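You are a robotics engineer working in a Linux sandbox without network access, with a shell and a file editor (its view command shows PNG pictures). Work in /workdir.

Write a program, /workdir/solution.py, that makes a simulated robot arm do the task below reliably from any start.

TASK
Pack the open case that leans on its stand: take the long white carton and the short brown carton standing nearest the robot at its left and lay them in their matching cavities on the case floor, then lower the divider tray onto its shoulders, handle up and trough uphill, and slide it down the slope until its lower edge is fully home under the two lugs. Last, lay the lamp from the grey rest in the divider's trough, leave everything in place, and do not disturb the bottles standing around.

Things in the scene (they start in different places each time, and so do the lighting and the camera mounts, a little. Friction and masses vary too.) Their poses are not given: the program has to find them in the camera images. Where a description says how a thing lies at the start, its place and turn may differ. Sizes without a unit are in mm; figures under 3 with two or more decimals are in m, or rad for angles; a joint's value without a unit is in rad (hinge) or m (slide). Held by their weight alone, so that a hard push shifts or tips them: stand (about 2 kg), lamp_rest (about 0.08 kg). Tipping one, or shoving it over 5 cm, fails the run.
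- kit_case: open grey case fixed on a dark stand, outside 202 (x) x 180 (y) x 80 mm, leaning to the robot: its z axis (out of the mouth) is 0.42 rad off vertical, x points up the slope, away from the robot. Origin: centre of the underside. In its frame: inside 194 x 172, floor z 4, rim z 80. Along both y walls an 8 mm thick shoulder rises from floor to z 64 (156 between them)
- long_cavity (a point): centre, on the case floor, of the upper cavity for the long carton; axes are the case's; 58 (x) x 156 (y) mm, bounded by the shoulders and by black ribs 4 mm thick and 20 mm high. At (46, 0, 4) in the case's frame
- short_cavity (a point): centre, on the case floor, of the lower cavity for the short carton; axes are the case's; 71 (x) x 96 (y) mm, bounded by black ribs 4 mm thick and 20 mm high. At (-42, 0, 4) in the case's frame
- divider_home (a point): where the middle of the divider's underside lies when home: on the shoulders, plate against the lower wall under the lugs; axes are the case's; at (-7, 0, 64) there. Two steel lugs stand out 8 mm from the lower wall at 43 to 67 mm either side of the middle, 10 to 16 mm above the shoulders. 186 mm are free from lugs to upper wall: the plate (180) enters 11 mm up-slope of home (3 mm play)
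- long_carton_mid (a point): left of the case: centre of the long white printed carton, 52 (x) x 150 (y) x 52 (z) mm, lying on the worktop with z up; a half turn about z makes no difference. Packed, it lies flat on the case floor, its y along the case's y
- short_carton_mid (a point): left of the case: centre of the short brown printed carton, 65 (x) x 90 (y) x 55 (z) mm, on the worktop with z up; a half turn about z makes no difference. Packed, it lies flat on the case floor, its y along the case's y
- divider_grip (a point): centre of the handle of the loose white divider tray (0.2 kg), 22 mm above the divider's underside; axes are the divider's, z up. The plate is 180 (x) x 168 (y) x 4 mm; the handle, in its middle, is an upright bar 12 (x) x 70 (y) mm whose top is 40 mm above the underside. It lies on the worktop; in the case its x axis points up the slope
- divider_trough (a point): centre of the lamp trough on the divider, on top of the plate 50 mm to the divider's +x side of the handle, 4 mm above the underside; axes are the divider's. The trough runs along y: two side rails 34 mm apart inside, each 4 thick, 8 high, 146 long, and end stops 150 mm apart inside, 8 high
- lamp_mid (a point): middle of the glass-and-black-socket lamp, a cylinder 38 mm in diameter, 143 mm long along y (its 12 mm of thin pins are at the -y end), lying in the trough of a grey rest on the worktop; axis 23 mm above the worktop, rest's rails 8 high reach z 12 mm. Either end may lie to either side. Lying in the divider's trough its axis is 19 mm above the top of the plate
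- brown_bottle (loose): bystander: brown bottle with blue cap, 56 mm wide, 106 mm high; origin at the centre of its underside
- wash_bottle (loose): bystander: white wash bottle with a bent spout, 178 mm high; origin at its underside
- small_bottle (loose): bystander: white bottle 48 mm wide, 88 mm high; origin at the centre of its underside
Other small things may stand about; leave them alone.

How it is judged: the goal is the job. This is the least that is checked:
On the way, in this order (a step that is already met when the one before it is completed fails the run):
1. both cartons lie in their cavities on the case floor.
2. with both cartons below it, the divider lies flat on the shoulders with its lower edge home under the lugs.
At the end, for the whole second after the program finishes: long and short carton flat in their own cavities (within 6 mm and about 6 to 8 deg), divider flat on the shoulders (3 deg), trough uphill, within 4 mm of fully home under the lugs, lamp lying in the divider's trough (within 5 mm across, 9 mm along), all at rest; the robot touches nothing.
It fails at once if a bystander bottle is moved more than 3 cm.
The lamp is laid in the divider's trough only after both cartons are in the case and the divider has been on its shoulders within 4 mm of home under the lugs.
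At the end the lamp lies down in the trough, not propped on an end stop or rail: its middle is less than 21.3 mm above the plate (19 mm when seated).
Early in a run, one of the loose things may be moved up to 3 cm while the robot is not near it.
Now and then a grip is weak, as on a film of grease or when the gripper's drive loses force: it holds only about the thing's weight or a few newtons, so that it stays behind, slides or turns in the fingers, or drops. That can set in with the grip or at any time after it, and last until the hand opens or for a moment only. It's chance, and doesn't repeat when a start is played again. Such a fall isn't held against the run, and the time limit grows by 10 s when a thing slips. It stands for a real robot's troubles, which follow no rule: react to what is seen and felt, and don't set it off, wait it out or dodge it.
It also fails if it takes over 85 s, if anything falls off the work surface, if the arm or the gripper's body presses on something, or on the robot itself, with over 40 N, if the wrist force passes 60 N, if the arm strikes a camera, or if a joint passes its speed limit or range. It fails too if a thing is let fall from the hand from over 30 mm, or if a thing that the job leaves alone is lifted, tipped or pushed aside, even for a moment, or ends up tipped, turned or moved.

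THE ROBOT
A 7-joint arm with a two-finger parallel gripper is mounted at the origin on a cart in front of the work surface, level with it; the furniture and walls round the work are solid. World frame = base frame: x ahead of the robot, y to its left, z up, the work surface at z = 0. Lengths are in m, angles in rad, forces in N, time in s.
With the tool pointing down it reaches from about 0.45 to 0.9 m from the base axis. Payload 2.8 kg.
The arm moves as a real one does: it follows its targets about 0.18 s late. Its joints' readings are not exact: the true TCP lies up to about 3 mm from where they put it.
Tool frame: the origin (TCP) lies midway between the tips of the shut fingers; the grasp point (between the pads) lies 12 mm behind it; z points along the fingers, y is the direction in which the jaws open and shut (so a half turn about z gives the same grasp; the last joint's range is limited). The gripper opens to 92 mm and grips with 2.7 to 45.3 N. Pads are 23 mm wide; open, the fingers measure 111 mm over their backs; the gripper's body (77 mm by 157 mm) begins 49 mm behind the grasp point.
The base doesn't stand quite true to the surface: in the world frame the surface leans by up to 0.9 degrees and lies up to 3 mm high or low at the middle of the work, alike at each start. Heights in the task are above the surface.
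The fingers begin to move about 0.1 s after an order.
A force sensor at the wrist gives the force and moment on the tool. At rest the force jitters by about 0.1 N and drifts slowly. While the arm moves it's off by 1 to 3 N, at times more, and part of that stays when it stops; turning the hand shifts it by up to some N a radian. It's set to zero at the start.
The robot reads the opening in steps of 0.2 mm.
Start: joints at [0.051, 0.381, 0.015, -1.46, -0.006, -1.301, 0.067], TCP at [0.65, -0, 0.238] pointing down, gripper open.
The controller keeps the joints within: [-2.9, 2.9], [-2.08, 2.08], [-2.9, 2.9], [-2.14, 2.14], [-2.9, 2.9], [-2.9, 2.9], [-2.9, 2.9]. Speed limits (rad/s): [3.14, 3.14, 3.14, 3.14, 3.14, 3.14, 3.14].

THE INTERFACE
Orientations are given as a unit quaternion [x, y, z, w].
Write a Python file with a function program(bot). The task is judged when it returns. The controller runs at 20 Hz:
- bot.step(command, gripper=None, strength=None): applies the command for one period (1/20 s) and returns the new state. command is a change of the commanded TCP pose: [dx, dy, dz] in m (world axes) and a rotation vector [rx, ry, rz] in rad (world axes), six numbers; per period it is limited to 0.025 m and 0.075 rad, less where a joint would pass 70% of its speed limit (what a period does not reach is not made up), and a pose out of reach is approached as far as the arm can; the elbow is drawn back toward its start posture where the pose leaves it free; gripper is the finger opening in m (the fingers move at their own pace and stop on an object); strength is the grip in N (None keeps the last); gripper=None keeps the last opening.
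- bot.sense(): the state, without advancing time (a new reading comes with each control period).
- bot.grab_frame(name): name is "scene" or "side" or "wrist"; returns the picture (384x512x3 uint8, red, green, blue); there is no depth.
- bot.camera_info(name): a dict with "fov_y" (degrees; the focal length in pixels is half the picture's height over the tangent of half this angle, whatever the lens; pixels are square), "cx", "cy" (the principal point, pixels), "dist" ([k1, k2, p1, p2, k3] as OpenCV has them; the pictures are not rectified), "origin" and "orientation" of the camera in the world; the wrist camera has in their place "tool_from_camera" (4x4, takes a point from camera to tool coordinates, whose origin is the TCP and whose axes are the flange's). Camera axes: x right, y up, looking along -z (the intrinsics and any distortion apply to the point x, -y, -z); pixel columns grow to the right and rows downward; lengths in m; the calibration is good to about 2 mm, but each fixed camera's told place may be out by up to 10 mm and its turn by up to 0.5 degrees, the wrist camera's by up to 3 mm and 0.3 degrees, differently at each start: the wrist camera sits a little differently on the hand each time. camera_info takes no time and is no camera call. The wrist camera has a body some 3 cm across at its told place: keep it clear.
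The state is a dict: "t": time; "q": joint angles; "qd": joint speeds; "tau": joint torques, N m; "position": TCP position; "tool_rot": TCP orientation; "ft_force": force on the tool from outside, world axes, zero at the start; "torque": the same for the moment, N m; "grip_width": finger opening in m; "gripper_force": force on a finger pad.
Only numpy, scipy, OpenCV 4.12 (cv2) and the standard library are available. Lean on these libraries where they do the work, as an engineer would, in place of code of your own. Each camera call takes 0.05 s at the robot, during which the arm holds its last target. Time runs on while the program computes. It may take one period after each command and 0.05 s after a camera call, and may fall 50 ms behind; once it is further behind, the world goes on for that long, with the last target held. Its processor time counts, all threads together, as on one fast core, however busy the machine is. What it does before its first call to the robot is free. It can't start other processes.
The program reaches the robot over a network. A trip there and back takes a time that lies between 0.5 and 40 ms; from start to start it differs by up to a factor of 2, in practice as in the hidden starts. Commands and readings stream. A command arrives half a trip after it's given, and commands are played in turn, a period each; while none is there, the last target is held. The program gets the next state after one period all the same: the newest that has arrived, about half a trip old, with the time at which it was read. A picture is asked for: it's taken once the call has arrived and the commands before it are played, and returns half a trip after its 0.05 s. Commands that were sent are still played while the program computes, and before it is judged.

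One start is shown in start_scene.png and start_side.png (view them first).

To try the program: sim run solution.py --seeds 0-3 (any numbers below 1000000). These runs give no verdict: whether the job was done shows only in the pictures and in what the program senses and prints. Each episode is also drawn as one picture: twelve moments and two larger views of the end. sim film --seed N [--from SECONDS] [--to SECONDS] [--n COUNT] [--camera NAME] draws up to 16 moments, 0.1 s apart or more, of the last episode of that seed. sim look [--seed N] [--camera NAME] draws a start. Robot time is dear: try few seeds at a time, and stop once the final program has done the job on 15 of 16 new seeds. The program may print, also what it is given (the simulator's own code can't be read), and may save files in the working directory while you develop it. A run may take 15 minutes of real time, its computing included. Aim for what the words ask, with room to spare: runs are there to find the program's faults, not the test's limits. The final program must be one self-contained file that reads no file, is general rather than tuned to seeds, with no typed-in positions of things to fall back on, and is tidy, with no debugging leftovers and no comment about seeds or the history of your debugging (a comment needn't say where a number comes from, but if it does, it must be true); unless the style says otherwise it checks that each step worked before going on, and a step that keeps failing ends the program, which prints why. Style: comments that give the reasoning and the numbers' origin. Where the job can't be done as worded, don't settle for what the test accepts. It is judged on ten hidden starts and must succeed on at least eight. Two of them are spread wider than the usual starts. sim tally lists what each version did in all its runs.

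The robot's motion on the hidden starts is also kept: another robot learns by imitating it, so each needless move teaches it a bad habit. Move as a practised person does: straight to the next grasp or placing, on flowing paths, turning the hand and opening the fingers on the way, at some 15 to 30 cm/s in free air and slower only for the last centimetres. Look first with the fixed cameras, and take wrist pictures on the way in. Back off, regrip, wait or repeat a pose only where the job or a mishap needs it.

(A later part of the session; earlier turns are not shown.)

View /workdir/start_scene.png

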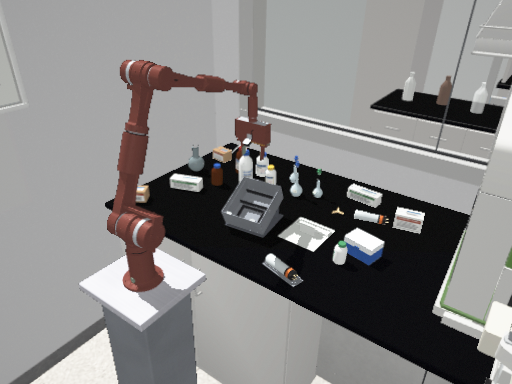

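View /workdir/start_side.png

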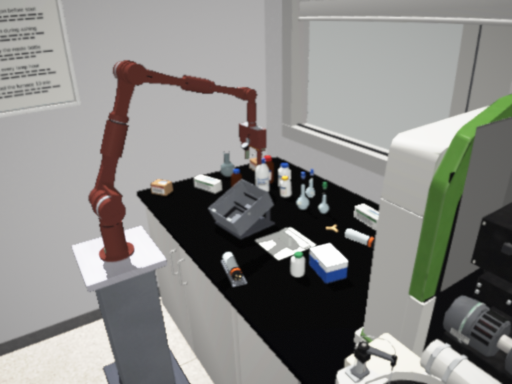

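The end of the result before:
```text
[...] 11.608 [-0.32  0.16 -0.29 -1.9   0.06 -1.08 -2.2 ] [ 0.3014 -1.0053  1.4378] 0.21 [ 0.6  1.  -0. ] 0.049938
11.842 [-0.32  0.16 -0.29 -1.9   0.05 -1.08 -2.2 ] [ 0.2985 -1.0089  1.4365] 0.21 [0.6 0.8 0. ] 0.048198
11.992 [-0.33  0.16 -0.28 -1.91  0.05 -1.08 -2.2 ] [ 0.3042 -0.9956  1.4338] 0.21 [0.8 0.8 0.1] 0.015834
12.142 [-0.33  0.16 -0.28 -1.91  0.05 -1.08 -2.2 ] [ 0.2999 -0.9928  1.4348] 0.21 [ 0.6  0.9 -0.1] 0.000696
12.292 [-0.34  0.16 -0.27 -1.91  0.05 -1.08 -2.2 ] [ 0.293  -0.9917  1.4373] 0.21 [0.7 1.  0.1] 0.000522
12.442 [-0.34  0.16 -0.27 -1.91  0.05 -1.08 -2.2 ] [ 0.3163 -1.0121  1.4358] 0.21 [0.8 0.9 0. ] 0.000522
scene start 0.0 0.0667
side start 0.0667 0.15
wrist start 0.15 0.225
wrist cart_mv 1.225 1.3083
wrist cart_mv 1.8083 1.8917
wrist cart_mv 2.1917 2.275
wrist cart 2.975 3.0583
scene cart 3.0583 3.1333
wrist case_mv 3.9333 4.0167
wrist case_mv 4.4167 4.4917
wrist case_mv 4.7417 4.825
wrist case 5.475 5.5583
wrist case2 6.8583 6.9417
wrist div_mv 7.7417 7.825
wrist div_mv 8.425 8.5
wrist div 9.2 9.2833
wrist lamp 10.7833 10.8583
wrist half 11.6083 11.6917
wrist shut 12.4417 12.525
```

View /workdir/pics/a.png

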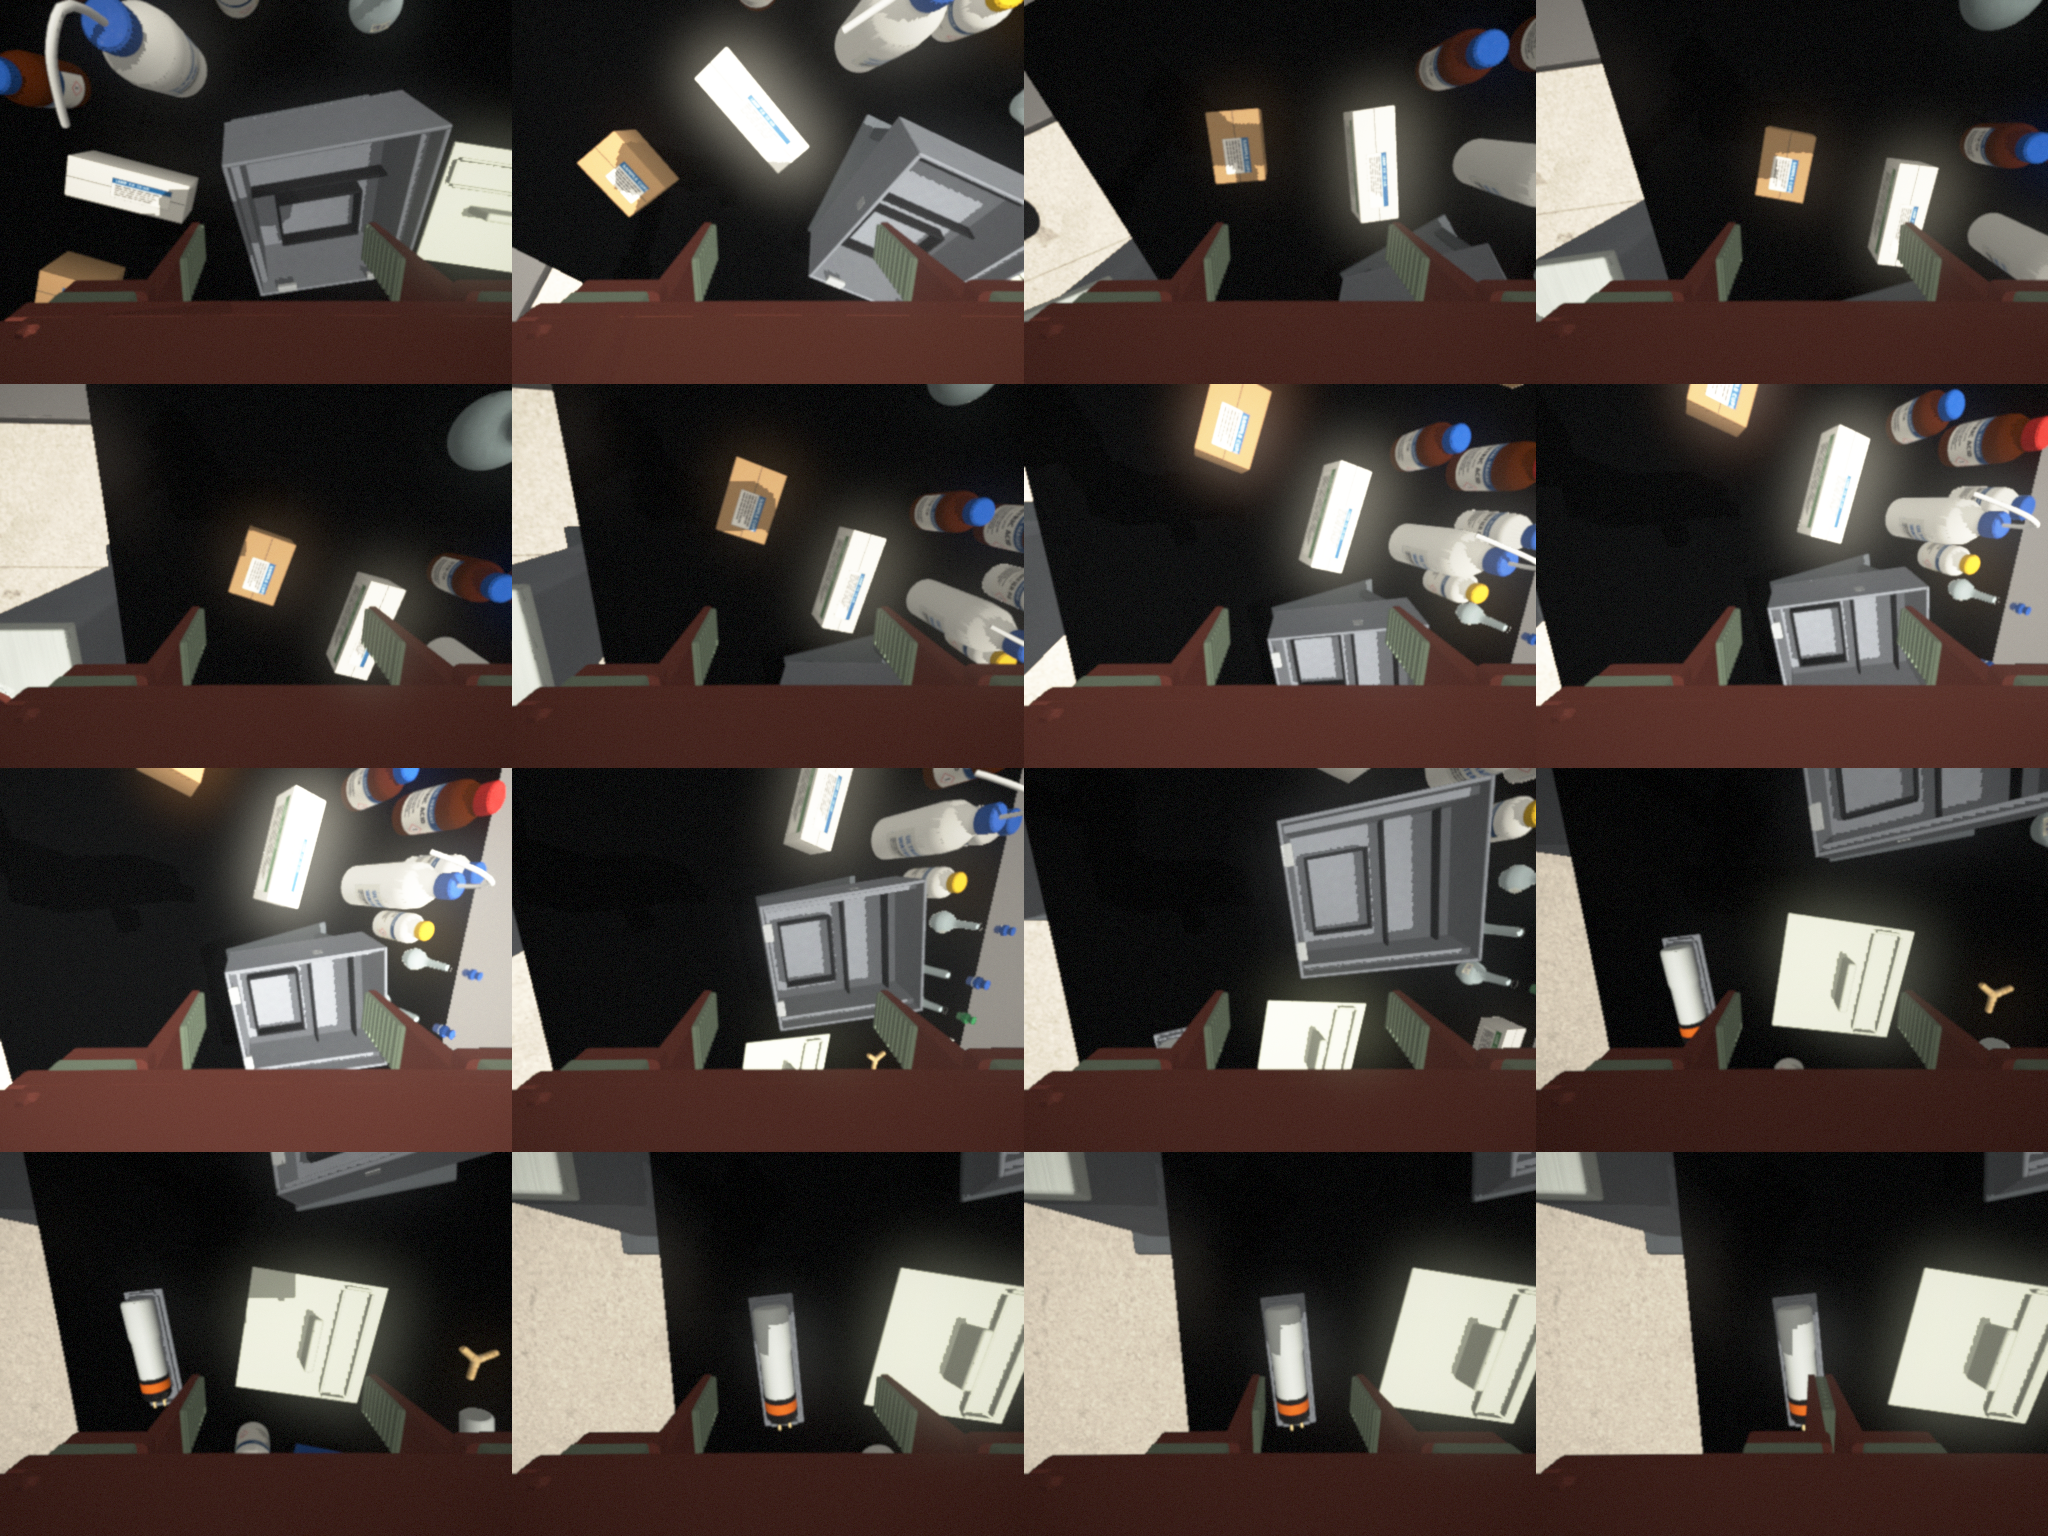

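```bash
cd /workdir; cat > kin.py <<'E'
import pickle,numpy as np
from scipy.spatial.transform import Rotation as Ro
from scipy.optimize import least_squares
np.set_printoptions(precision=4,suppress=True,linewidth=200)
S=[l[0] for i in range(2) for l in pickle.load(open(f'd/sv{i}.pkl','rb'))[1]][::3]
Q=np.array([s['q'] for s in S]);P=np.array([s['position'] for s in S]);R=Ro.from_quat([s['tool_rot'] for s in S])
import itertools
best=[]
for sg in itertools.product([1,-1],repeat=6):
    sg=(1,)+sg
    r=Ro.identity(len(Q));Rs=[]
    for j,a in enumerate('zyzyzyz'):
        r=r*Ro.from_euler(a,sg[j]*Q[:,j]);Rs.append(r)
    e=r.inv()*R;best.append(((e*e.mean().inv()).magnitude().std(),sg,Rs,e.mean().as_rotvec()))
best.sort(key=lambda b:b[0]);print([(b[0],b[1],b[3]) for b in best[:3]])
Rs=best[0][2]
A=np.concatenate([np.tile(np.array([0,0,1.])[None,:,None],(len(Q),1,1))]+[Rs[j].as_matrix()[:,:,[0,2]] for j in (1,3,5)],2).reshape(-1,7)
x=np.linalg.lstsq(A,P.ravel(),rcond=None)[0];print(x,np.abs(A@x-P.ravel()).max())
E
python3 kin.py
```

View /workdir/pics/film_14_1.png

```text
[(np.float64(1.1802251429410388e-16), (1, 1, 1, -1, 1, -1, 1), array([-0.    ,  0.    ,  3.1416])), (np.float64(0.09548171448286351), (1, 1, -1, 1, 1, -1, -1), array([-2.653 ,  0.3354,  0.2673])), (np.float64(0.10751186999718298), (1, 1, 1, -1, -1, -1, 1), array([ 0.027 , -0.1139,  3.1085]))]
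[ 0.2908 -0.0769  0.5634  0.0673  0.4959 -0.055   0.3971] 0.060924315470864576
```

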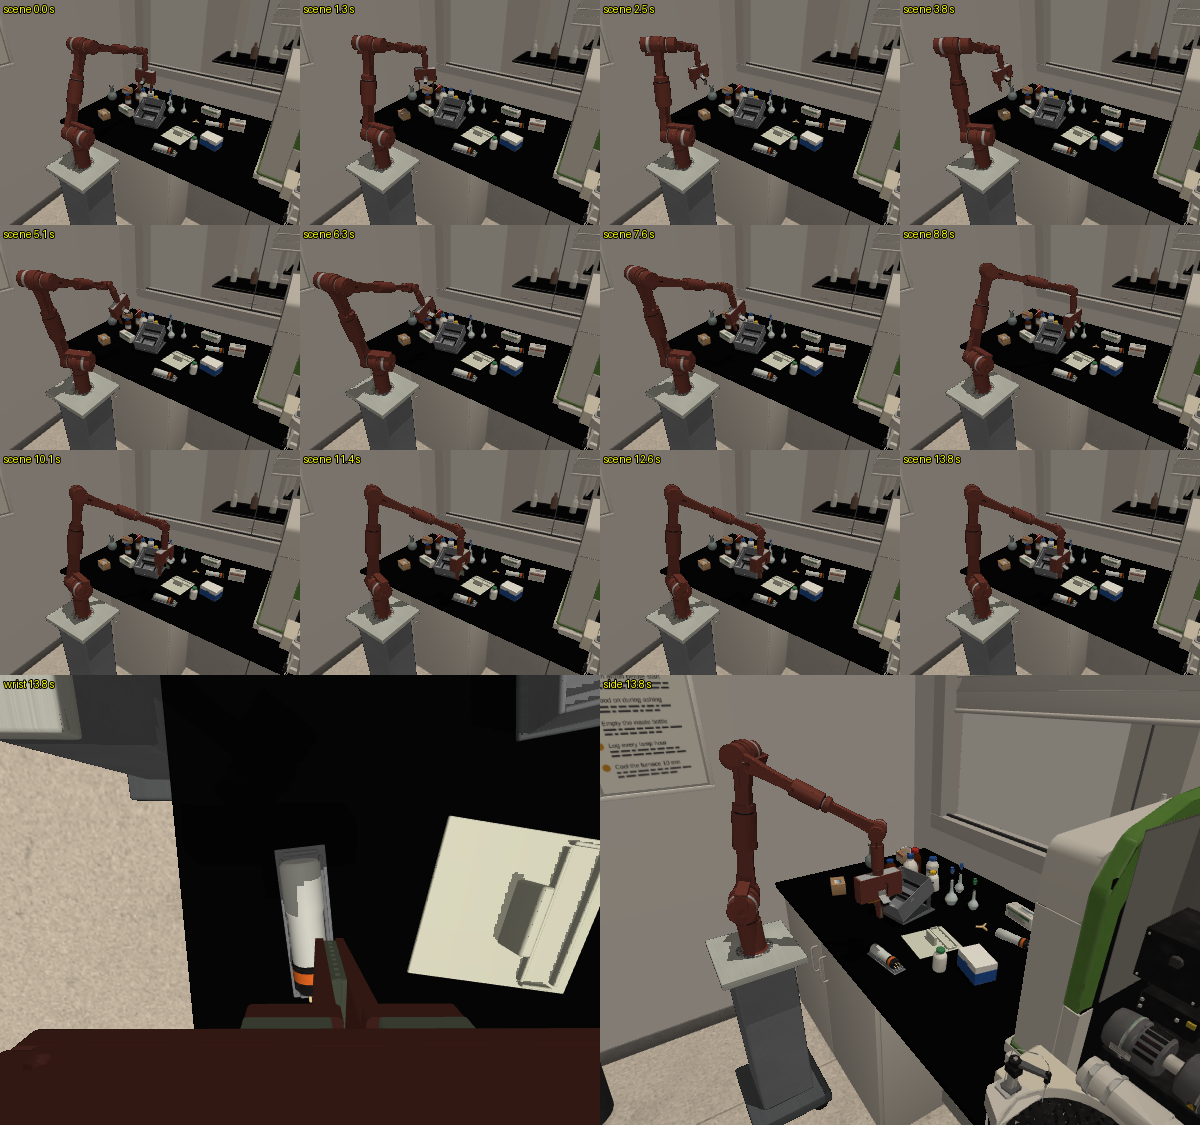

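```bash
cd /workdir; cat >> kin.py <<'E'
A=np.concatenate([np.tile(np.array([0,0,1.])[None,:,None],(len(Q),1,1))]+[Rs[j].as_matrix()[:,:,([0,1] if j%2==0 else [0,2])] for j in range(7)],2).reshape(-1,15)
x=np.linalg.lstsq(A,P.ravel(),rcond=None)[0];print(x,np.abs(A@x-P.ravel()).max())
sg=best[0][1]
def fk(q):
    r=Ro.identity();p=np.array([0,0,x[0]])
    for j,a in enumerate('zyzyzyz'):
        r=r*Ro.from_euler(a,sg[j]*q[j]);p=p+r.as_matrix()[:,[0,1] if j%2==0 else [0,2]]@x[1+2*j:3+2*j]
    return p,r*Ro.from_euler('z',np.pi)
def ik(p,yaw,tilt,hy=np.pi/2):
    R=Ro.from_euler('z',yaw)*Ro.from_euler('y',-tilt)*Ro.from_euler('z',hy)*Ro.from_euler('x',np.pi)
    def f(q):
        a,b=fk(q);return np.r_[a-p,(b*R.inv()).as_rotvec(),q[2]*.01]
    return least_squares(f,[0,.3,0,-1.6,0,-1.3,-1.5]).x
for X in (.40,.44,.48,.55):
  for z in (.08,.15,.24): print(X,z,ik([X,0,z],0,.42),ik([X,0.1,z],.3,.42))
print(ik([.35,-.2,.01],.3,0),ik([.33,-.4,.01],.4,0),ik([.45,-.42,.01],.4,0))
E
python3 kin.py
```

```text
[(np.float64(1.1802251429410388e-16), (1, 1, 1, -1, 1, -1, 1), array([-0.    ,  0.    ,  3.1416])), (np.float64(0.09548171448286351), (1, 1, -1, 1, 1, -1, -1), array([-2.653 ,  0.3354,  0.2673])), (np.float64(0.10751186999718298), (1, 1, 1, -1, -1, -1, 1), array([ 0.027 , -0.1139,  3.1085]))]
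[ 0.2908 -0.0769  0.5634  0.0673  0.4959 -0.055   0.3971] 0.060924315470864576
[ 0.2105 -0.      0.0671  0.      0.4877  0.     -0.0679  0.      0.4838 -0.     -0.04    0.      0.2954 -0.      0.    ] 1.609823385706477e-15
0.4 0.08 [ 0.1443 -0.1301  0.     -2.5068 -0.1702 -0.3534 -1.279 ] [ 0.3619 -0.1004  0.     -2.4742 -0.0738 -0.3493 -1.4448]
0.4 0.15 [ 0.1455 -0.2722 -0.     -2.4206 -0.1081 -0.5798 -1.3472] [ 0.3622 -0.2398 -0.     -2.393  -0.047  -0.5696 -1.4744]
0.4 0.24 [ 0.1459 -0.3833 -0.     -2.2828 -0.0806 -0.8277 -1.3828] [ 0.3622 -0.3512  0.     -2.2592 -0.0349 -0.8146 -1.49  ]
0.44 0.08 [ 0.1264 -0.0391  0.     -2.4256 -0.154  -0.3418 -1.31  ] [ 0.319  -0.0142  0.     -2.391  -0.023  -0.3449 -1.5318]
0.44 0.15 [ 0.1273 -0.1724 -0.     -2.3466 -0.0988 -0.5526 -1.3703] [ 0.3191 -0.145  -0.     -2.3175 -0.0149 -0.5492 -1.5407]
0.44 0.24 [ 0.1276 -0.2835 -0.     -2.2172 -0.073  -0.7922 -1.4029] [ 0.3191 -0.2555  0.     -2.1921 -0.011  -0.785  -1.5456]
0.48 0.08 [ 0.1126  0.0434  0.     -2.3415 -0.137  -0.342  -1.3387] [ 0.2849  0.065   0.     -2.3056  0.0179 -0.3512 -1.6014]
0.48 0.15 [ 0.1132 -0.0811  0.     -2.2687 -0.09   -0.5382 -1.3901] [ 0.2849 -0.0572  0.     -2.2384  0.0119 -0.5405 -1.5948]
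0.48 0.24 [ 0.1134 -0.1897  0.     -2.1467 -0.0665 -0.7681 -1.4194] [ 0.2849 -0.1648  0.     -2.1203  0.0089 -0.7661 -1.5909]
0.55 0.08 [ 0.0945  0.1742 -0.     -2.1881 -0.1086 -0.363  -1.3829] [ 0.2397  0.1921  0.     -2.1511  0.0664 -0.3798 -1.6875]
0.55 0.15 [ 0.0948  0.0642  0.     -2.1237 -0.0756 -0.5366 -1.4192] [ 0.2398  0.0841  0.     -2.0919  0.0472 -0.5468 -1.6661]
0.55 0.24 [ 0.0949 -0.0372  0.     -2.0121 -0.0568 -0.7491 -1.4425] [ 0.2398 -0.0161 -0.     -1.984   0.0358 -0.7547 -1.6519]
[-0.4178  0.2143  0.     -2.2655 -0.     -0.6618 -2.2886] [-0.8023  0.3963  0.     -1.9984 -0.     -0.7469 -2.7731] [-0.6846  0.5457 -0.     -1.7534 -0.     -0.8425 -2.6554]
```

```bash
cd /workdir; cat > vis.py <<'E'
import numpy as np, cv2
from scipy.spatial.transform import Rotation as Rot
MM = 1e-3

def frame(p=(0, 0, 0), R=np.eye(3)):
    T = np.eye(4); T[:3, :3] = R; T[:3, 3] = p
    return T
def turn(axis, a): return Rot.from_euler(axis, a).as_matrix()
def inv(T): return frame(-T[:3, :3].T @ T[:3, 3], T[:3, :3].T)
def apply(T, P): return np.asarray(P) @ T[:3, :3].T + T[:3, 3]
def rotvec(R): return Rot.from_matrix(R).as_rotvec()
def tool_pose(s): return frame(s['position'], Rot.from_quat(s['tool_rot']).as_matrix())

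class View:
    def __init__(self, rgb, info, tool=None):
        self.rgb = rgb; self.tool = tool
        if tool is None: T = frame(info['origin'], Rot.from_quat(info['orientation']).as_matrix())
        else: T = tool @ info['tool_from_camera']
        self.T = T @ np.diag([1., -1, -1, 1])
        self.f = rgb.shape[0] / 2 / np.tan(np.radians(info['fov_y']) / 2)
        self.c = np.array([info['cx'], info['cy']]); self.k1 = info['dist'][0]
        self.grey = cv2.GaussianBlur(rgb.astype(np.float32).mean(2), (0, 0), 0.6)
        self.free = np.ones(rgb.shape[:2], np.uint8)
    def project(self, P):
        q = (P - self.T[:3, 3]) @ self.T[:3, :3]
        x = q[..., :2] / np.maximum(q[..., 2:], 1e-3)
        return x * (1 + self.k1 * np.minimum((x * x).sum(-1, keepdims=True), 2)) * self.f + self.c
    def on_plane(self, uv, z):
        x = (np.asarray(uv, float) - self.c) / self.f
        x = x / (1 + self.k1 * (x * x).sum(-1, keepdims=True))
        d = np.concatenate([x, np.ones_like(x[..., :1])], -1) @ self.T[:3, :3].T
        return self.T[:3, 3] + d * (z - self.T[2, 3]) / d[..., 2:]

def sample(img, uv):
    return cv2.remap(img, uv.astype(np.float32), None, cv2.INTER_LINEAR)

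class Shape:
    """blocks: (lo, hi) in mm"""
    def __init__(self, blocks):
        self.lo = np.array([b[0] for b in blocks]) * MM
        self.hi = np.array([b[1] for b in blocks]) * MM
        self.rows = []
    def edge(self, a, b, n1, n2, kind, step=5):
        a, b = np.array(a, float), np.array(b, float)
        L = np.linalg.norm(b - a); n = max(2, int(L / step))
        for u in np.linspace(2 / L, 1 - 2 / L, n):
            self.rows.append(np.r_[(a + u * (b - a)) * MM, (b - a) / L, n1, n2, kind])
    def box_edges(self, lo, hi, kind, keep=lambda mid, axis: True, step=5):
        E = np.eye(3)
        for k in range(3):
            i, j = (k + 1) % 3, (k + 2) % 3
            for si in (-1, 1):
                for sj in (-1, 1):
                    a = np.array(lo, float); a[i] = (lo if si < 0 else hi)[i]; a[j] = (lo if sj < 0 else hi)[j]
                    b = a.copy(); b[k] = hi[k]
                    if keep((a + b) / 2, k): self.edge(a, b, si * E[i], sj * E[j], kind, step)
    def done(self):
        r = np.array(self.rows)
        self.P, self.D, self.N1, self.N2, self.kind = r[:, :3], r[:, 3:6], r[:, 6:9], r[:, 9:12], r[:, 12]
        return self
    def hides(self, P, eye):
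        d = (eye - P)[:, None]; d = np.where(np.abs(d) < 1e-9, 1e-9, d)
        a = (self.lo + 2e-4 - P[:, None]) / d; b = (self.hi - 2e-4 - P[:, None]) / d
        near = np.minimum(a, b).max(2); far = np.maximum(a, b).min(2)
        return ((near < far) & (far > 0) & (near < 1)).any(1)
    def outline(self, eye):
        """points, directions, the direction to the brighter side (0 = unknown)"""
        v = eye - self.P
        f1 = (v * self.N1).sum(1) > 0; f2 = (v * self.N2).sum(1) > 0
        sil = f1 ^ f2; out = self.N1 + self.N2; k = self.kind
        bright = np.zeros_like(self.P)
        bright[sil & (k == LIGHT)] = -out[sil & (k == LIGHT)]
        bright[k == DARK] = out[k == DARK]
        top = np.where(self.N1[:, 2:] > .5, self.N2, self.N1)
        bright[k == TOP] = -top[k == TOP]
        ok = np.where((k == DARK) | (k == LIGHT), sil, f1 | f2)
        ok[ok] = ~self.hides(self.P[ok], eye)
        return self.P[ok], self.D[ok], bright[ok]
ANY, LIGHT, DARK, TOP = range(4)

def case_shape():
    walls = [((-101, -90, 0), (101, 90, 4)), ((-101, -90, 0), (-97, 90, 80)), ((97, -90, 0), (101, 90, 80)),
             ((-101, -90, 0), (101, -86, 80)), ((-101, 86, 0), (101, 90, 80)),
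             ((-97, -87, 0), (97, -78, 64)), ((-97, 78, 0), (97, 87, 64)),
             ((-98, 43, 74), (-89, 67, 80)), ((-98, -67, 74), (-89, -43, 80))]
    ribs = [((13, -78, 4), (17, 78, 24)), ((75, -78, 4), (79, 78, 24)),
            ((-81.5, -52, 4), (-77.5, 52, 24)), ((-6.5, -52, 4), (-2.5, 52, 24)),
            ((-81.5, -52, 4), (-2.5, -48, 24)), ((-81.5, 48, 4), (-2.5, 52, 24))]
    s = Shape(walls + ribs); X, Y, Z = np.eye(3)
    s.box_edges((-101, -90, 0), (101, 90, 80), TOP, lambda m, k: m[2] == 80)
    s.box_edges((-101, -90, 0), (101, 90, 80), LIGHT, lambda m, k: k == 2)
    for g in (-1, 1):
        s.edge((-97, 86 * g, 80), (97, 86 * g, 80), Z, -g * Y, TOP)
        s.edge((-97, 78 * g, 64), (97, 78 * g, 64), Z, -g * Y, TOP)
    s.edge((97, -86, 80), (97, 86, 80), Z, -X, TOP)
    s.edge((-97, -42, 80), (-97, 42, 80), Z, X, TOP)
    for lo, hi in ribs:
        s.box_edges(lo, hi, DARK, lambda m, k: k == np.argmax(np.subtract(hi, lo)), 8)
    return s.done()

def carton_shape(size):
    h = np.array(size) / 2; s = Shape([(-h, h)]); s.box_edges(-h, h, LIGHT, step=4)
    return s.done()

def divider_shape():
    plate = ((-90, -84, 0), (90, 84, 4))
    s = Shape([plate, ((-6, -35, 4), (6, 35, 40)), ((29, -73, 4), (33, 73, 12)), ((67, -73, 4), (71, 73, 12))])
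    s.box_edges(*plate, LIGHT, lambda m, k: k != 2, 4)
    return s.done()

def edge_points(view, shape, T, others=()):
    eye = view.T[:3, 3]
    P, D, B = shape.outline(apply(inv(T), eye))
    W = apply(T, P); uv = view.project(W)
    ok = (uv > 4).all(1) & (uv[:, 0] < 507) & (uv[:, 1] < 379)
    ok[ok] = view.free[uv[ok, 1].astype(int), uv[ok, 0].astype(int)] > 0
    for other, To in others:
        Ti = inv(To); ok[ok] = ~other.hides(apply(Ti, W[ok]), apply(Ti, eye))
    P, W, uv = P[ok], W[ok], uv[ok]
    D, B = D[ok] @ T[:3, :3].T, B[ok] @ T[:3, :3].T
    t = view.project(W + D * MM) - uv
    n = t[:, ::-1] * [1, -1] / (np.linalg.norm(t, axis=1, keepdims=True) + 1e-9)
    side = ((view.project(W + B * MM) - uv) * n).sum(1)
    n[side < 0] *= -1
    return P, uv, n

def find_edges(view, uv, n, reach):
    s = np.arange(-reach - 1, reach + 1.01, 0.5)
    g = sample(view.grey, uv[:, None] + n[:, None] * s[:, None])
    d = (g[:, 2:] - g[:, :-2]); s = s[1:-1]
    rel = d / (np.sqrt(g[:, 1:-1] + 10))
    peak = (d[:, 1:-1] >= d[:, :-2]) & (d[:, 1:-1] > d[:, 2:])
    score = np.where(peak, np.minimum(rel[:, 1:-1], 4), 0) * np.exp(-0.5 * (s[1:-1] / reach) ** 2)
    k = score.argmax(1); i = np.arange(len(k)); q = score[i, k]
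    a, b, c = d[i, k], d[i, k + 1], d[i, k + 2]
    off = s[k + 1] + 0.25 * (a - c) / np.minimum(a - 2 * b + c, -1e-6)
    return np.where(q > 0, off, 0), np.clip((q - 0.3) / 0.7, 0, 1)

def nudge(T, d): return frame(T[:3, 3] + d[:3], Rot.from_rotvec(d[3:]).as_matrix() @ T[:3, :3])

def fit(views, shape, T, sigma, reaches=(8, 5, 3, 2), others=(), prior=None):
    prior = T if prior is None else prior
    L = np.diag(1 / np.array(sigma, float) ** 2)
    for reach in reaches:
        obs = []
        for v in views:
            P, uv, n = edge_points(v, shape, T, others)
            if len(P):
                off, w = find_edges(v, uv, n, reach); obs.append((v, P, n, (uv * n).sum(1) + off, w))
        if not obs: return T, 0, 0, 9
        for it in range(3):
            H = L.copy(); g = L @ np.r_[prior[:3, 3] - T[:3, 3], rotvec(prior[:3, :3] @ T[:3, :3].T)]; rs = []; ws = []
            for v, P, n, at, w in obs:
                W = apply(T, P); uv = v.project(W)
                Jp = np.stack([((v.project(W + e * 1e-5) - uv) * n).sum(1) for e in np.eye(3)], 1) / 1e-5
                J = np.c_[Jp, np.cross(W - T[:3, 3], Jp)]
                r = at - (uv * n).sum(1)
                ww = w / (1 + (r / (reach * (0.6, 0.35, 0.25)[it])) ** 2) * 0.5
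                H += J.T @ (J * ww[:, None]); g += J.T @ (r * ww); rs.append(r); ws.append(w)
            T = nudge(T, np.linalg.solve(H, g))
    r = np.concatenate(rs); w = np.concatenate(ws); good = (np.abs(r) < 1) & (w > .2)
    return T, good.mean(), len(r), np.sqrt(np.mean(r[good] ** 2)) if good.any() else 9

def draw(view, items, z=2):
    im = cv2.resize(view.rgb, None, fx=z, fy=z, interpolation=cv2.INTER_CUBIC)
    for sh, T in items:
        for u in edge_points(view, sh, T)[1]: cv2.circle(im, tuple(((u + .5) * z - .5).round().astype(int)), 1, (0, 255, 0), -1)
    return im
def sv(n, im): cv2.imwrite('pics/' + n + '.png', im[..., ::-1])
def hand_mask(v):
    r = v.rgb.astype(np.float32); r = cv2.blur(r, (3, 3))
    v.free[295:] = 0; v.free[220:, 140:210] = 0; v.free[220:, 360:480] = 0; v.free[278:] = 0
E
cat > t1.py <<'E'
from vis import *
import pickle,time
np.set_printoptions(precision=4,suppress=True,linewidth=200)
C=case_shape()
def cpose(x,y,z,yaw): return frame((x,y,z),turn('z',yaw)@turn('y',-.42))
def search(v,z,xs,ys,yaws):
    g=cv2.GaussianBlur(np.sqrt(v.grey+10),(0,0),1);gx=cv2.Sobel(g,-1,1,0)/8;gy=cv2.Sobel(g,-1,0,1)/8
    G=np.dstack([gx,gy]);G/=np.linalg.norm(G,axis=2,keepdims=True)+.15
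    off=np.stack(np.meshgrid(xs,ys,[0]),-1).reshape(-1,3);best=[]
    for yaw in yaws:
        T=cpose(xs.mean(),ys.mean(),z,yaw);P,uv,n=edge_points(v,C,T);P=P[::2];n=n[::2]
        W=P@T[:3,:3].T+[0,0,z]
        sc=(sample(G,v.project(W+off[:,None]))*n).sum(2).mean(1);k=sc.argmax();best.append((sc[k],*off[k,:2],yaw))
    return max(best)
o=[]
for i in range(12):
    d=pickle.load(open(f'd/start{i}.pkl','rb'))
    v=View(*d['scene']);w=View(*d['wrist'],tool_pose(d['s']));hand_mask(w)
    t=time.time();b=search(v,.055,np.arange(.42,.75,.006),np.arange(-.15,.2,.006),np.arange(-.45,.46,.075))
    T=cpose(b[1],b[2],.055,b[3]);T,*q=fit([v],C,T,[.05,.05,.001,.002,.002,.3],(3,2))
    T2,*q2=fit([w],C,T,[.02,.02,.01,.01,.01,.1],(16,10,6,4,3,2))
    print(i,np.array(b),T[:3,3],np.array(q),T2[:3,3],Rot.from_matrix(T2[:3,:3]).as_euler('ZYX'),np.array(q2),time.time()-t)
    o.append(draw(w,[(C,T2)],1))
sv('a',np.vstack([np.hstack(o[i*3:i*3+3]) for i in range(4)]))
E
python3 t1.py
```

View /workdir/pics/a.png

```text
0 [ 0.2822  0.672  -0.09   -0.225 ] [ 0.6722 -0.0854  0.055 ] [  0.7488 430.       0.4767] [ 0.669  -0.0822  0.0576] [-0.1992 -0.411  -0.0001] [  0.8857 446.       0.4891] 0.9627928733825684
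1 [ 0.3318  0.648  -0.048   0.225 ] [ 0.6434 -0.0502  0.055 ] [  0.7814 494.       0.3908] [ 0.6385 -0.0522  0.0575] [ 0.1734 -0.408  -0.0005] [  0.8828 367.       0.4075] 0.9356694221496582
2 [ 0.3233  0.642  -0.03   -0.15  ] [ 0.6428 -0.0275  0.055 ] [  0.7419 430.       0.4376] [ 0.6446 -0.0405  0.057 ] [-0.1702 -0.4108 -0.0076] [  0.8701 408.       0.4399] 0.8627588748931885
3 [0.3165 0.564  0.06   0.    ] [0.5628 0.061  0.0549] [  0.7748 444.       0.4871] [0.5729 0.0627 0.0589] [ 0.0225 -0.4129 -0.0028] [  0.7962 211.       0.3821] 0.865332841873169
4 [ 0.3233  0.576   0.054  -0.15  ] [0.5738 0.0567 0.0549] [  0.786  430.       0.4677] [0.5895 0.0553 0.0549] [-0.1724 -0.4099 -0.0043] [  0.8147 286.       0.395 ] 0.8802635669708252
5 [ 0.261  0.624  0.114 -0.075] [0.6269 0.1172 0.0549] [  0.75  428.      0.485] [0.6266 0.1217 0.0493] [-0.1231 -0.4376  0.0097] [  0.5245 387.       0.444 ] 0.8906121253967285
6 [ 0.3234  0.594   0.066  -0.075 ] [0.5969 0.0694 0.0552] [  0.818 434.      0.416] [0.5889 0.0618 0.0612] [-0.0517 -0.4085 -0.0002] [  0.3972 282.       0.5071] 0.9049403667449951
7 [ 0.3516  0.51    0.006  -0.15  ] [0.5077 0.0054 0.0548] [  0.807  430.       0.4402] [0.5179 0.0109 0.0567] [-0.1077 -0.4195 -0.0001] [ 0.8421 19.      0.1836] 0.942481517791748
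8 [0.3026 0.576  0.024  0.075 ] [0.5735 0.0256 0.055 ] [  0.8022 450.       0.4584] [0.5628 0.0293 0.058 ] [ 0.1096 -0.4106 -0.0008] [  0.9247 186.       0.3532] 0.9124960899353027
9 [ 0.3355  0.612  -0.012   0.075 ] [ 0.6093 -0.009   0.0553] [  0.7889 450.       0.4527] [ 0.6012 -0.0129  0.057 ] [ 0.1056 -0.4112 -0.0018] [  0.5421 273.       0.4884] 0.9199907779693604
10 [ 0.1964  0.624   0.042  -0.15  ] [0.6263 0.0484 0.0552] [  0.5944 429.       0.4238] [0.6092 0.0498 0.0566] [-0.1541 -0.4089 -0.002 ] [  0.2875 320.       0.5341] 0.9213504791259766
11 [ 0.243  0.48   0.084 -0.225] [0.4856 0.0893 0.0549] [  0.6613 431.       0.4164] [0.4856 0.0957 0.0547] [-0.1795 -0.4197 -0.0005] [ 0.3333 18.      0.0293] 0.8821234703063965
```

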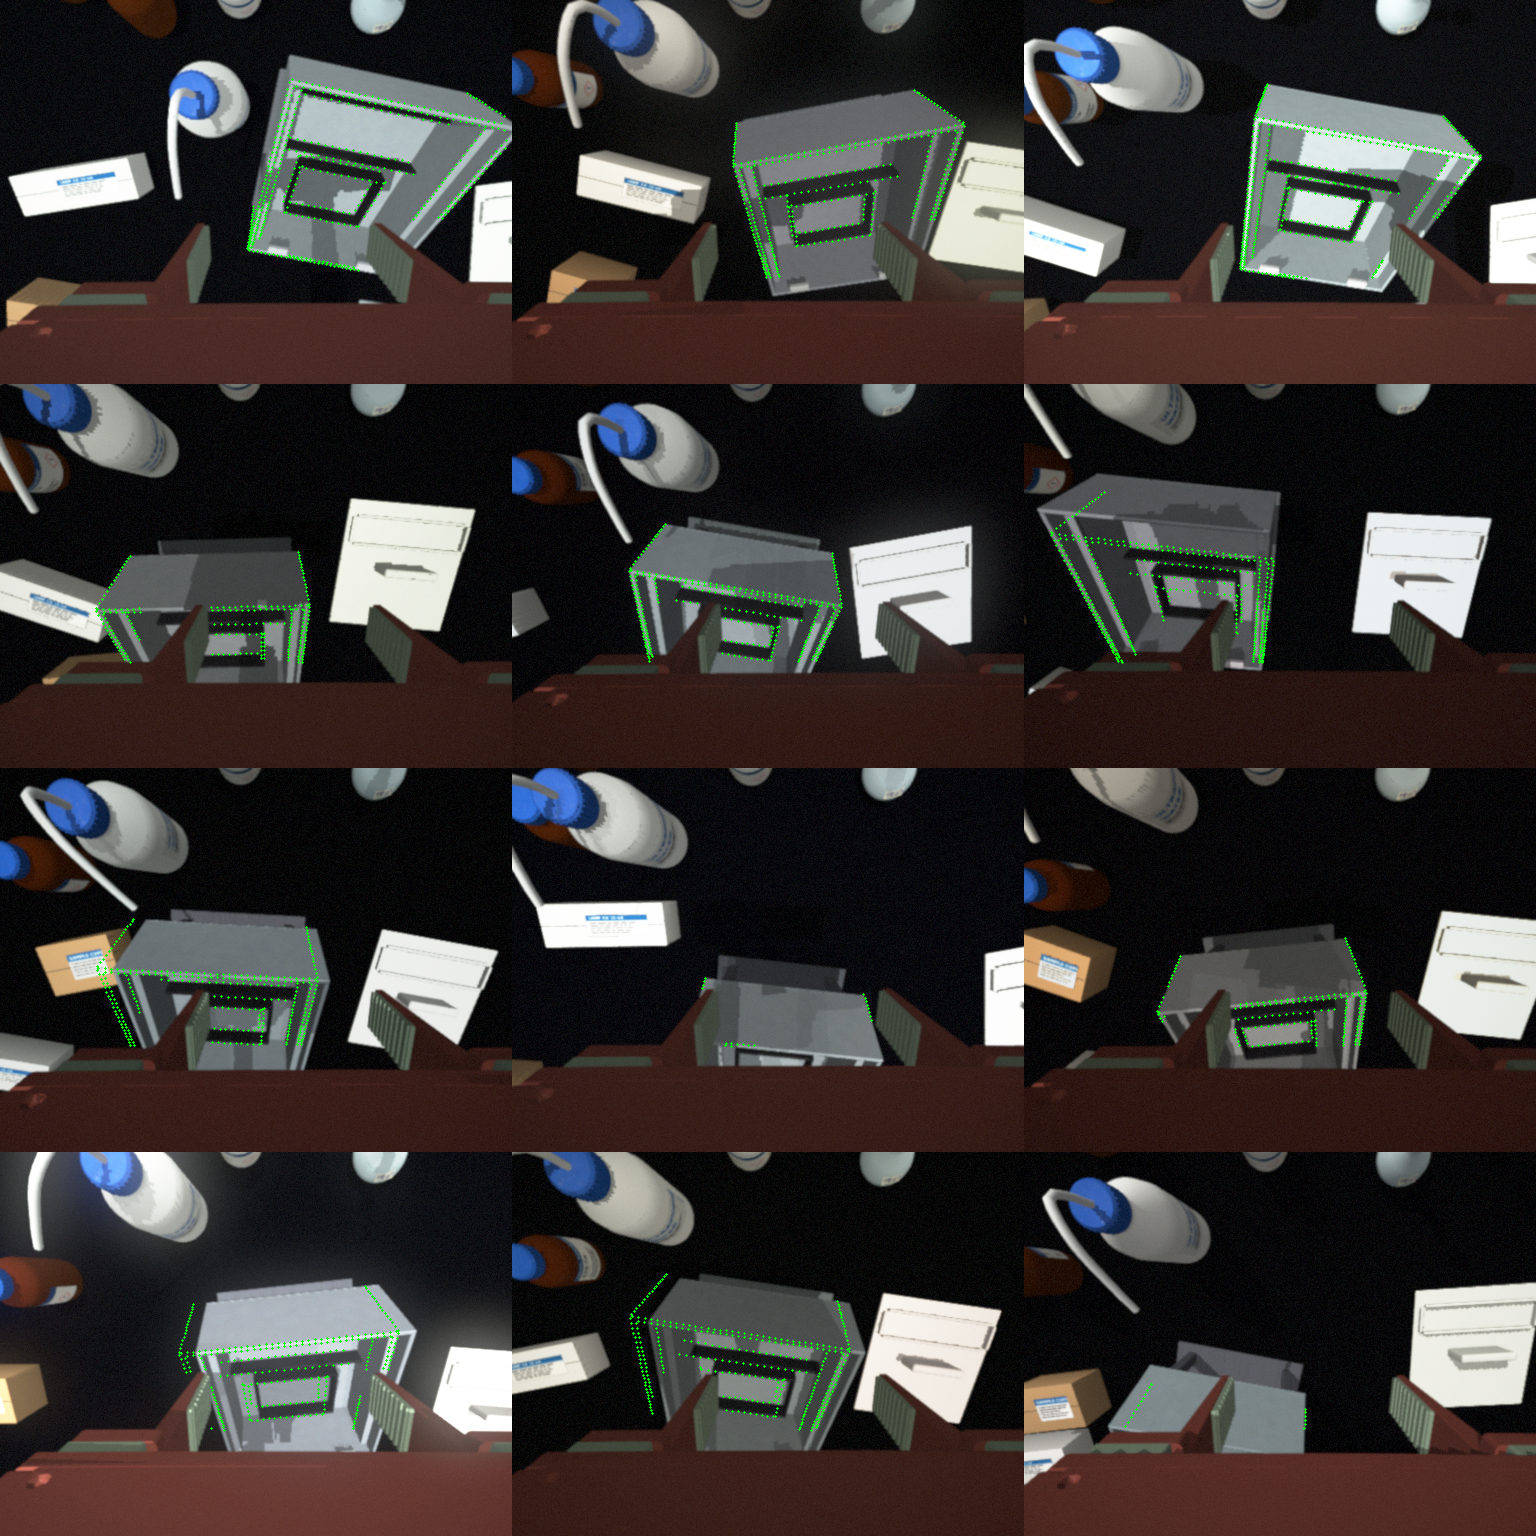

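```bash
cd /workdir; cat > kin2.py <<'E'
import numpy as np
from scipy.spatial.transform import Rotation as Ro
from scipy.optimize import minimize
np.set_printoptions(precision=3,suppress=True,linewidth=200)
def rz(a): c,s=np.cos(a),np.sin(a);return np.array([[c,-s,0],[s,c,0],[0,0,1]])
def ry(a): c,s=np.cos(a),np.sin(a);return np.array([[c,0,s],[0,1,0],[-s,0,c]])
sg=(1,1,1,-1,1,-1,1);off=np.array([[0,.0671,0],[0,0,.4877],[0,-.0679,0],[0,0,.4838],[0,-.04,0],[0,0,.2954],[0,0,0]])
lim=np.array([2.9,2.08,2.9,2.14,2.9,2.9,2.9])
def fk(q):
    R=np.eye(3);p=np.array([0,0,.2105])
    for j in range(7):
        R=R@(rz if j%2==0 else ry)(sg[j]*q[j]);p=p+R@off[j]
    return p,R@rz(np.pi)
if __name__=='__main__':
  for tilt in (.42,.3,.2,.1,0):
    for z in (.07,.11,.2):
        R=ry(-tilt)@rz(np.pi/2)@np.diag([1,-1,-1]);out=[]
        for q3 in (0,-.5,-1,-1.5,.5,None):
            def c(q):
                p,r=fk(q);return np.r_[p[1]-.05,p[2]-z,Ro.from_matrix(r@R.T).as_rotvec(),[] if q3 is None else q[2]-q3]
            r=minimize(lambda q:fk(q)[0][0],[.3,.1,-.3,-2.1,-.1,-.5,-1.3],constraints={'type':'eq','fun':c},bounds=list(zip(-lim,lim)),method='SLSQP')
            out.append(r.fun)
        print(tilt,z,np.array(out),r.x)
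E
python3 kin2.py
```

```text
0.42 0.07 [0.576 0.535 0.495 0.473 0.616 0.473] [ 1.268  1.131 -1.529 -2.14   1.565 -1.037 -2.524]
0.42 0.11 [0.561 0.526 0.493 0.46  0.598 0.458] [ 1.32   1.114 -1.628 -2.14   1.484 -1.095 -2.475]
0.42 0.2 [0.513 0.485 0.471 0.477 0.545 0.471] [ 1.424 -0.15  -0.997 -2.14  -0.437 -0.736 -0.889]
0.3 0.07 [0.535 0.498 0.463 0.437 0.573 0.436] [ 1.265  1.204 -1.587 -2.14   1.49  -1.198 -2.486]
0.3 0.11 [0.52  0.486 0.458 0.424 0.555 0.42 ] [ 1.309  1.179 -1.682 -2.14   1.413 -1.253 -2.451]
0.3 0.2 [0.469 0.441 0.43  0.451 0.501 0.429] [ 1.394 -0.227 -0.922 -2.14  -0.401 -0.902 -0.898]
0.2 0.07 [0.502 0.467 0.434 0.407 0.539 0.406] [ 1.257  1.253 -1.623 -2.14   1.433 -1.317 -2.473]
0.2 0.11 [0.487 0.454 0.427 0.395 0.521 0.389] [ 1.298  1.219 -1.712 -2.14   1.354 -1.366 -2.446]
0.2 0.2 [0.434 0.405 0.397 0.426 0.466 0.394] [ 1.389 -0.274 -0.885 -2.14  -0.361 -1.026 -0.902]
0.1 0.07 [0.47  0.436 0.405 0.378 0.506 0.376] [ 1.246  1.295 -1.646 -2.14   1.377 -1.423 -2.473]
0.1 0.11 [0.454 0.422 0.396 0.422 0.488 0.359] [ 1.286  1.25  -1.73  -2.14   1.294 -1.464 -2.449]
0.1 0.2 [0.4   0.371 0.367 0.399 0.432 0.36 ] [ 1.393 -0.308 -0.863 -2.14  -0.314 -1.137 -0.904]
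0 0.07 [0.439 0.405 0.376 0.349 0.474 0.347] [ 1.233  1.331 -1.66  -2.14   1.321 -1.515 -2.481]
0 0.11 [0.423 0.391 0.366 0.387 0.456 0.33 ] [ 1.274  1.274 -1.737 -2.14   1.233 -1.546 -2.458]
0 0.2 [0.368 0.338 0.339 0.371 0.401 0.327] [ 1.404 -0.331 -0.855 -2.14  -0.263 -1.234 -0.906]
```

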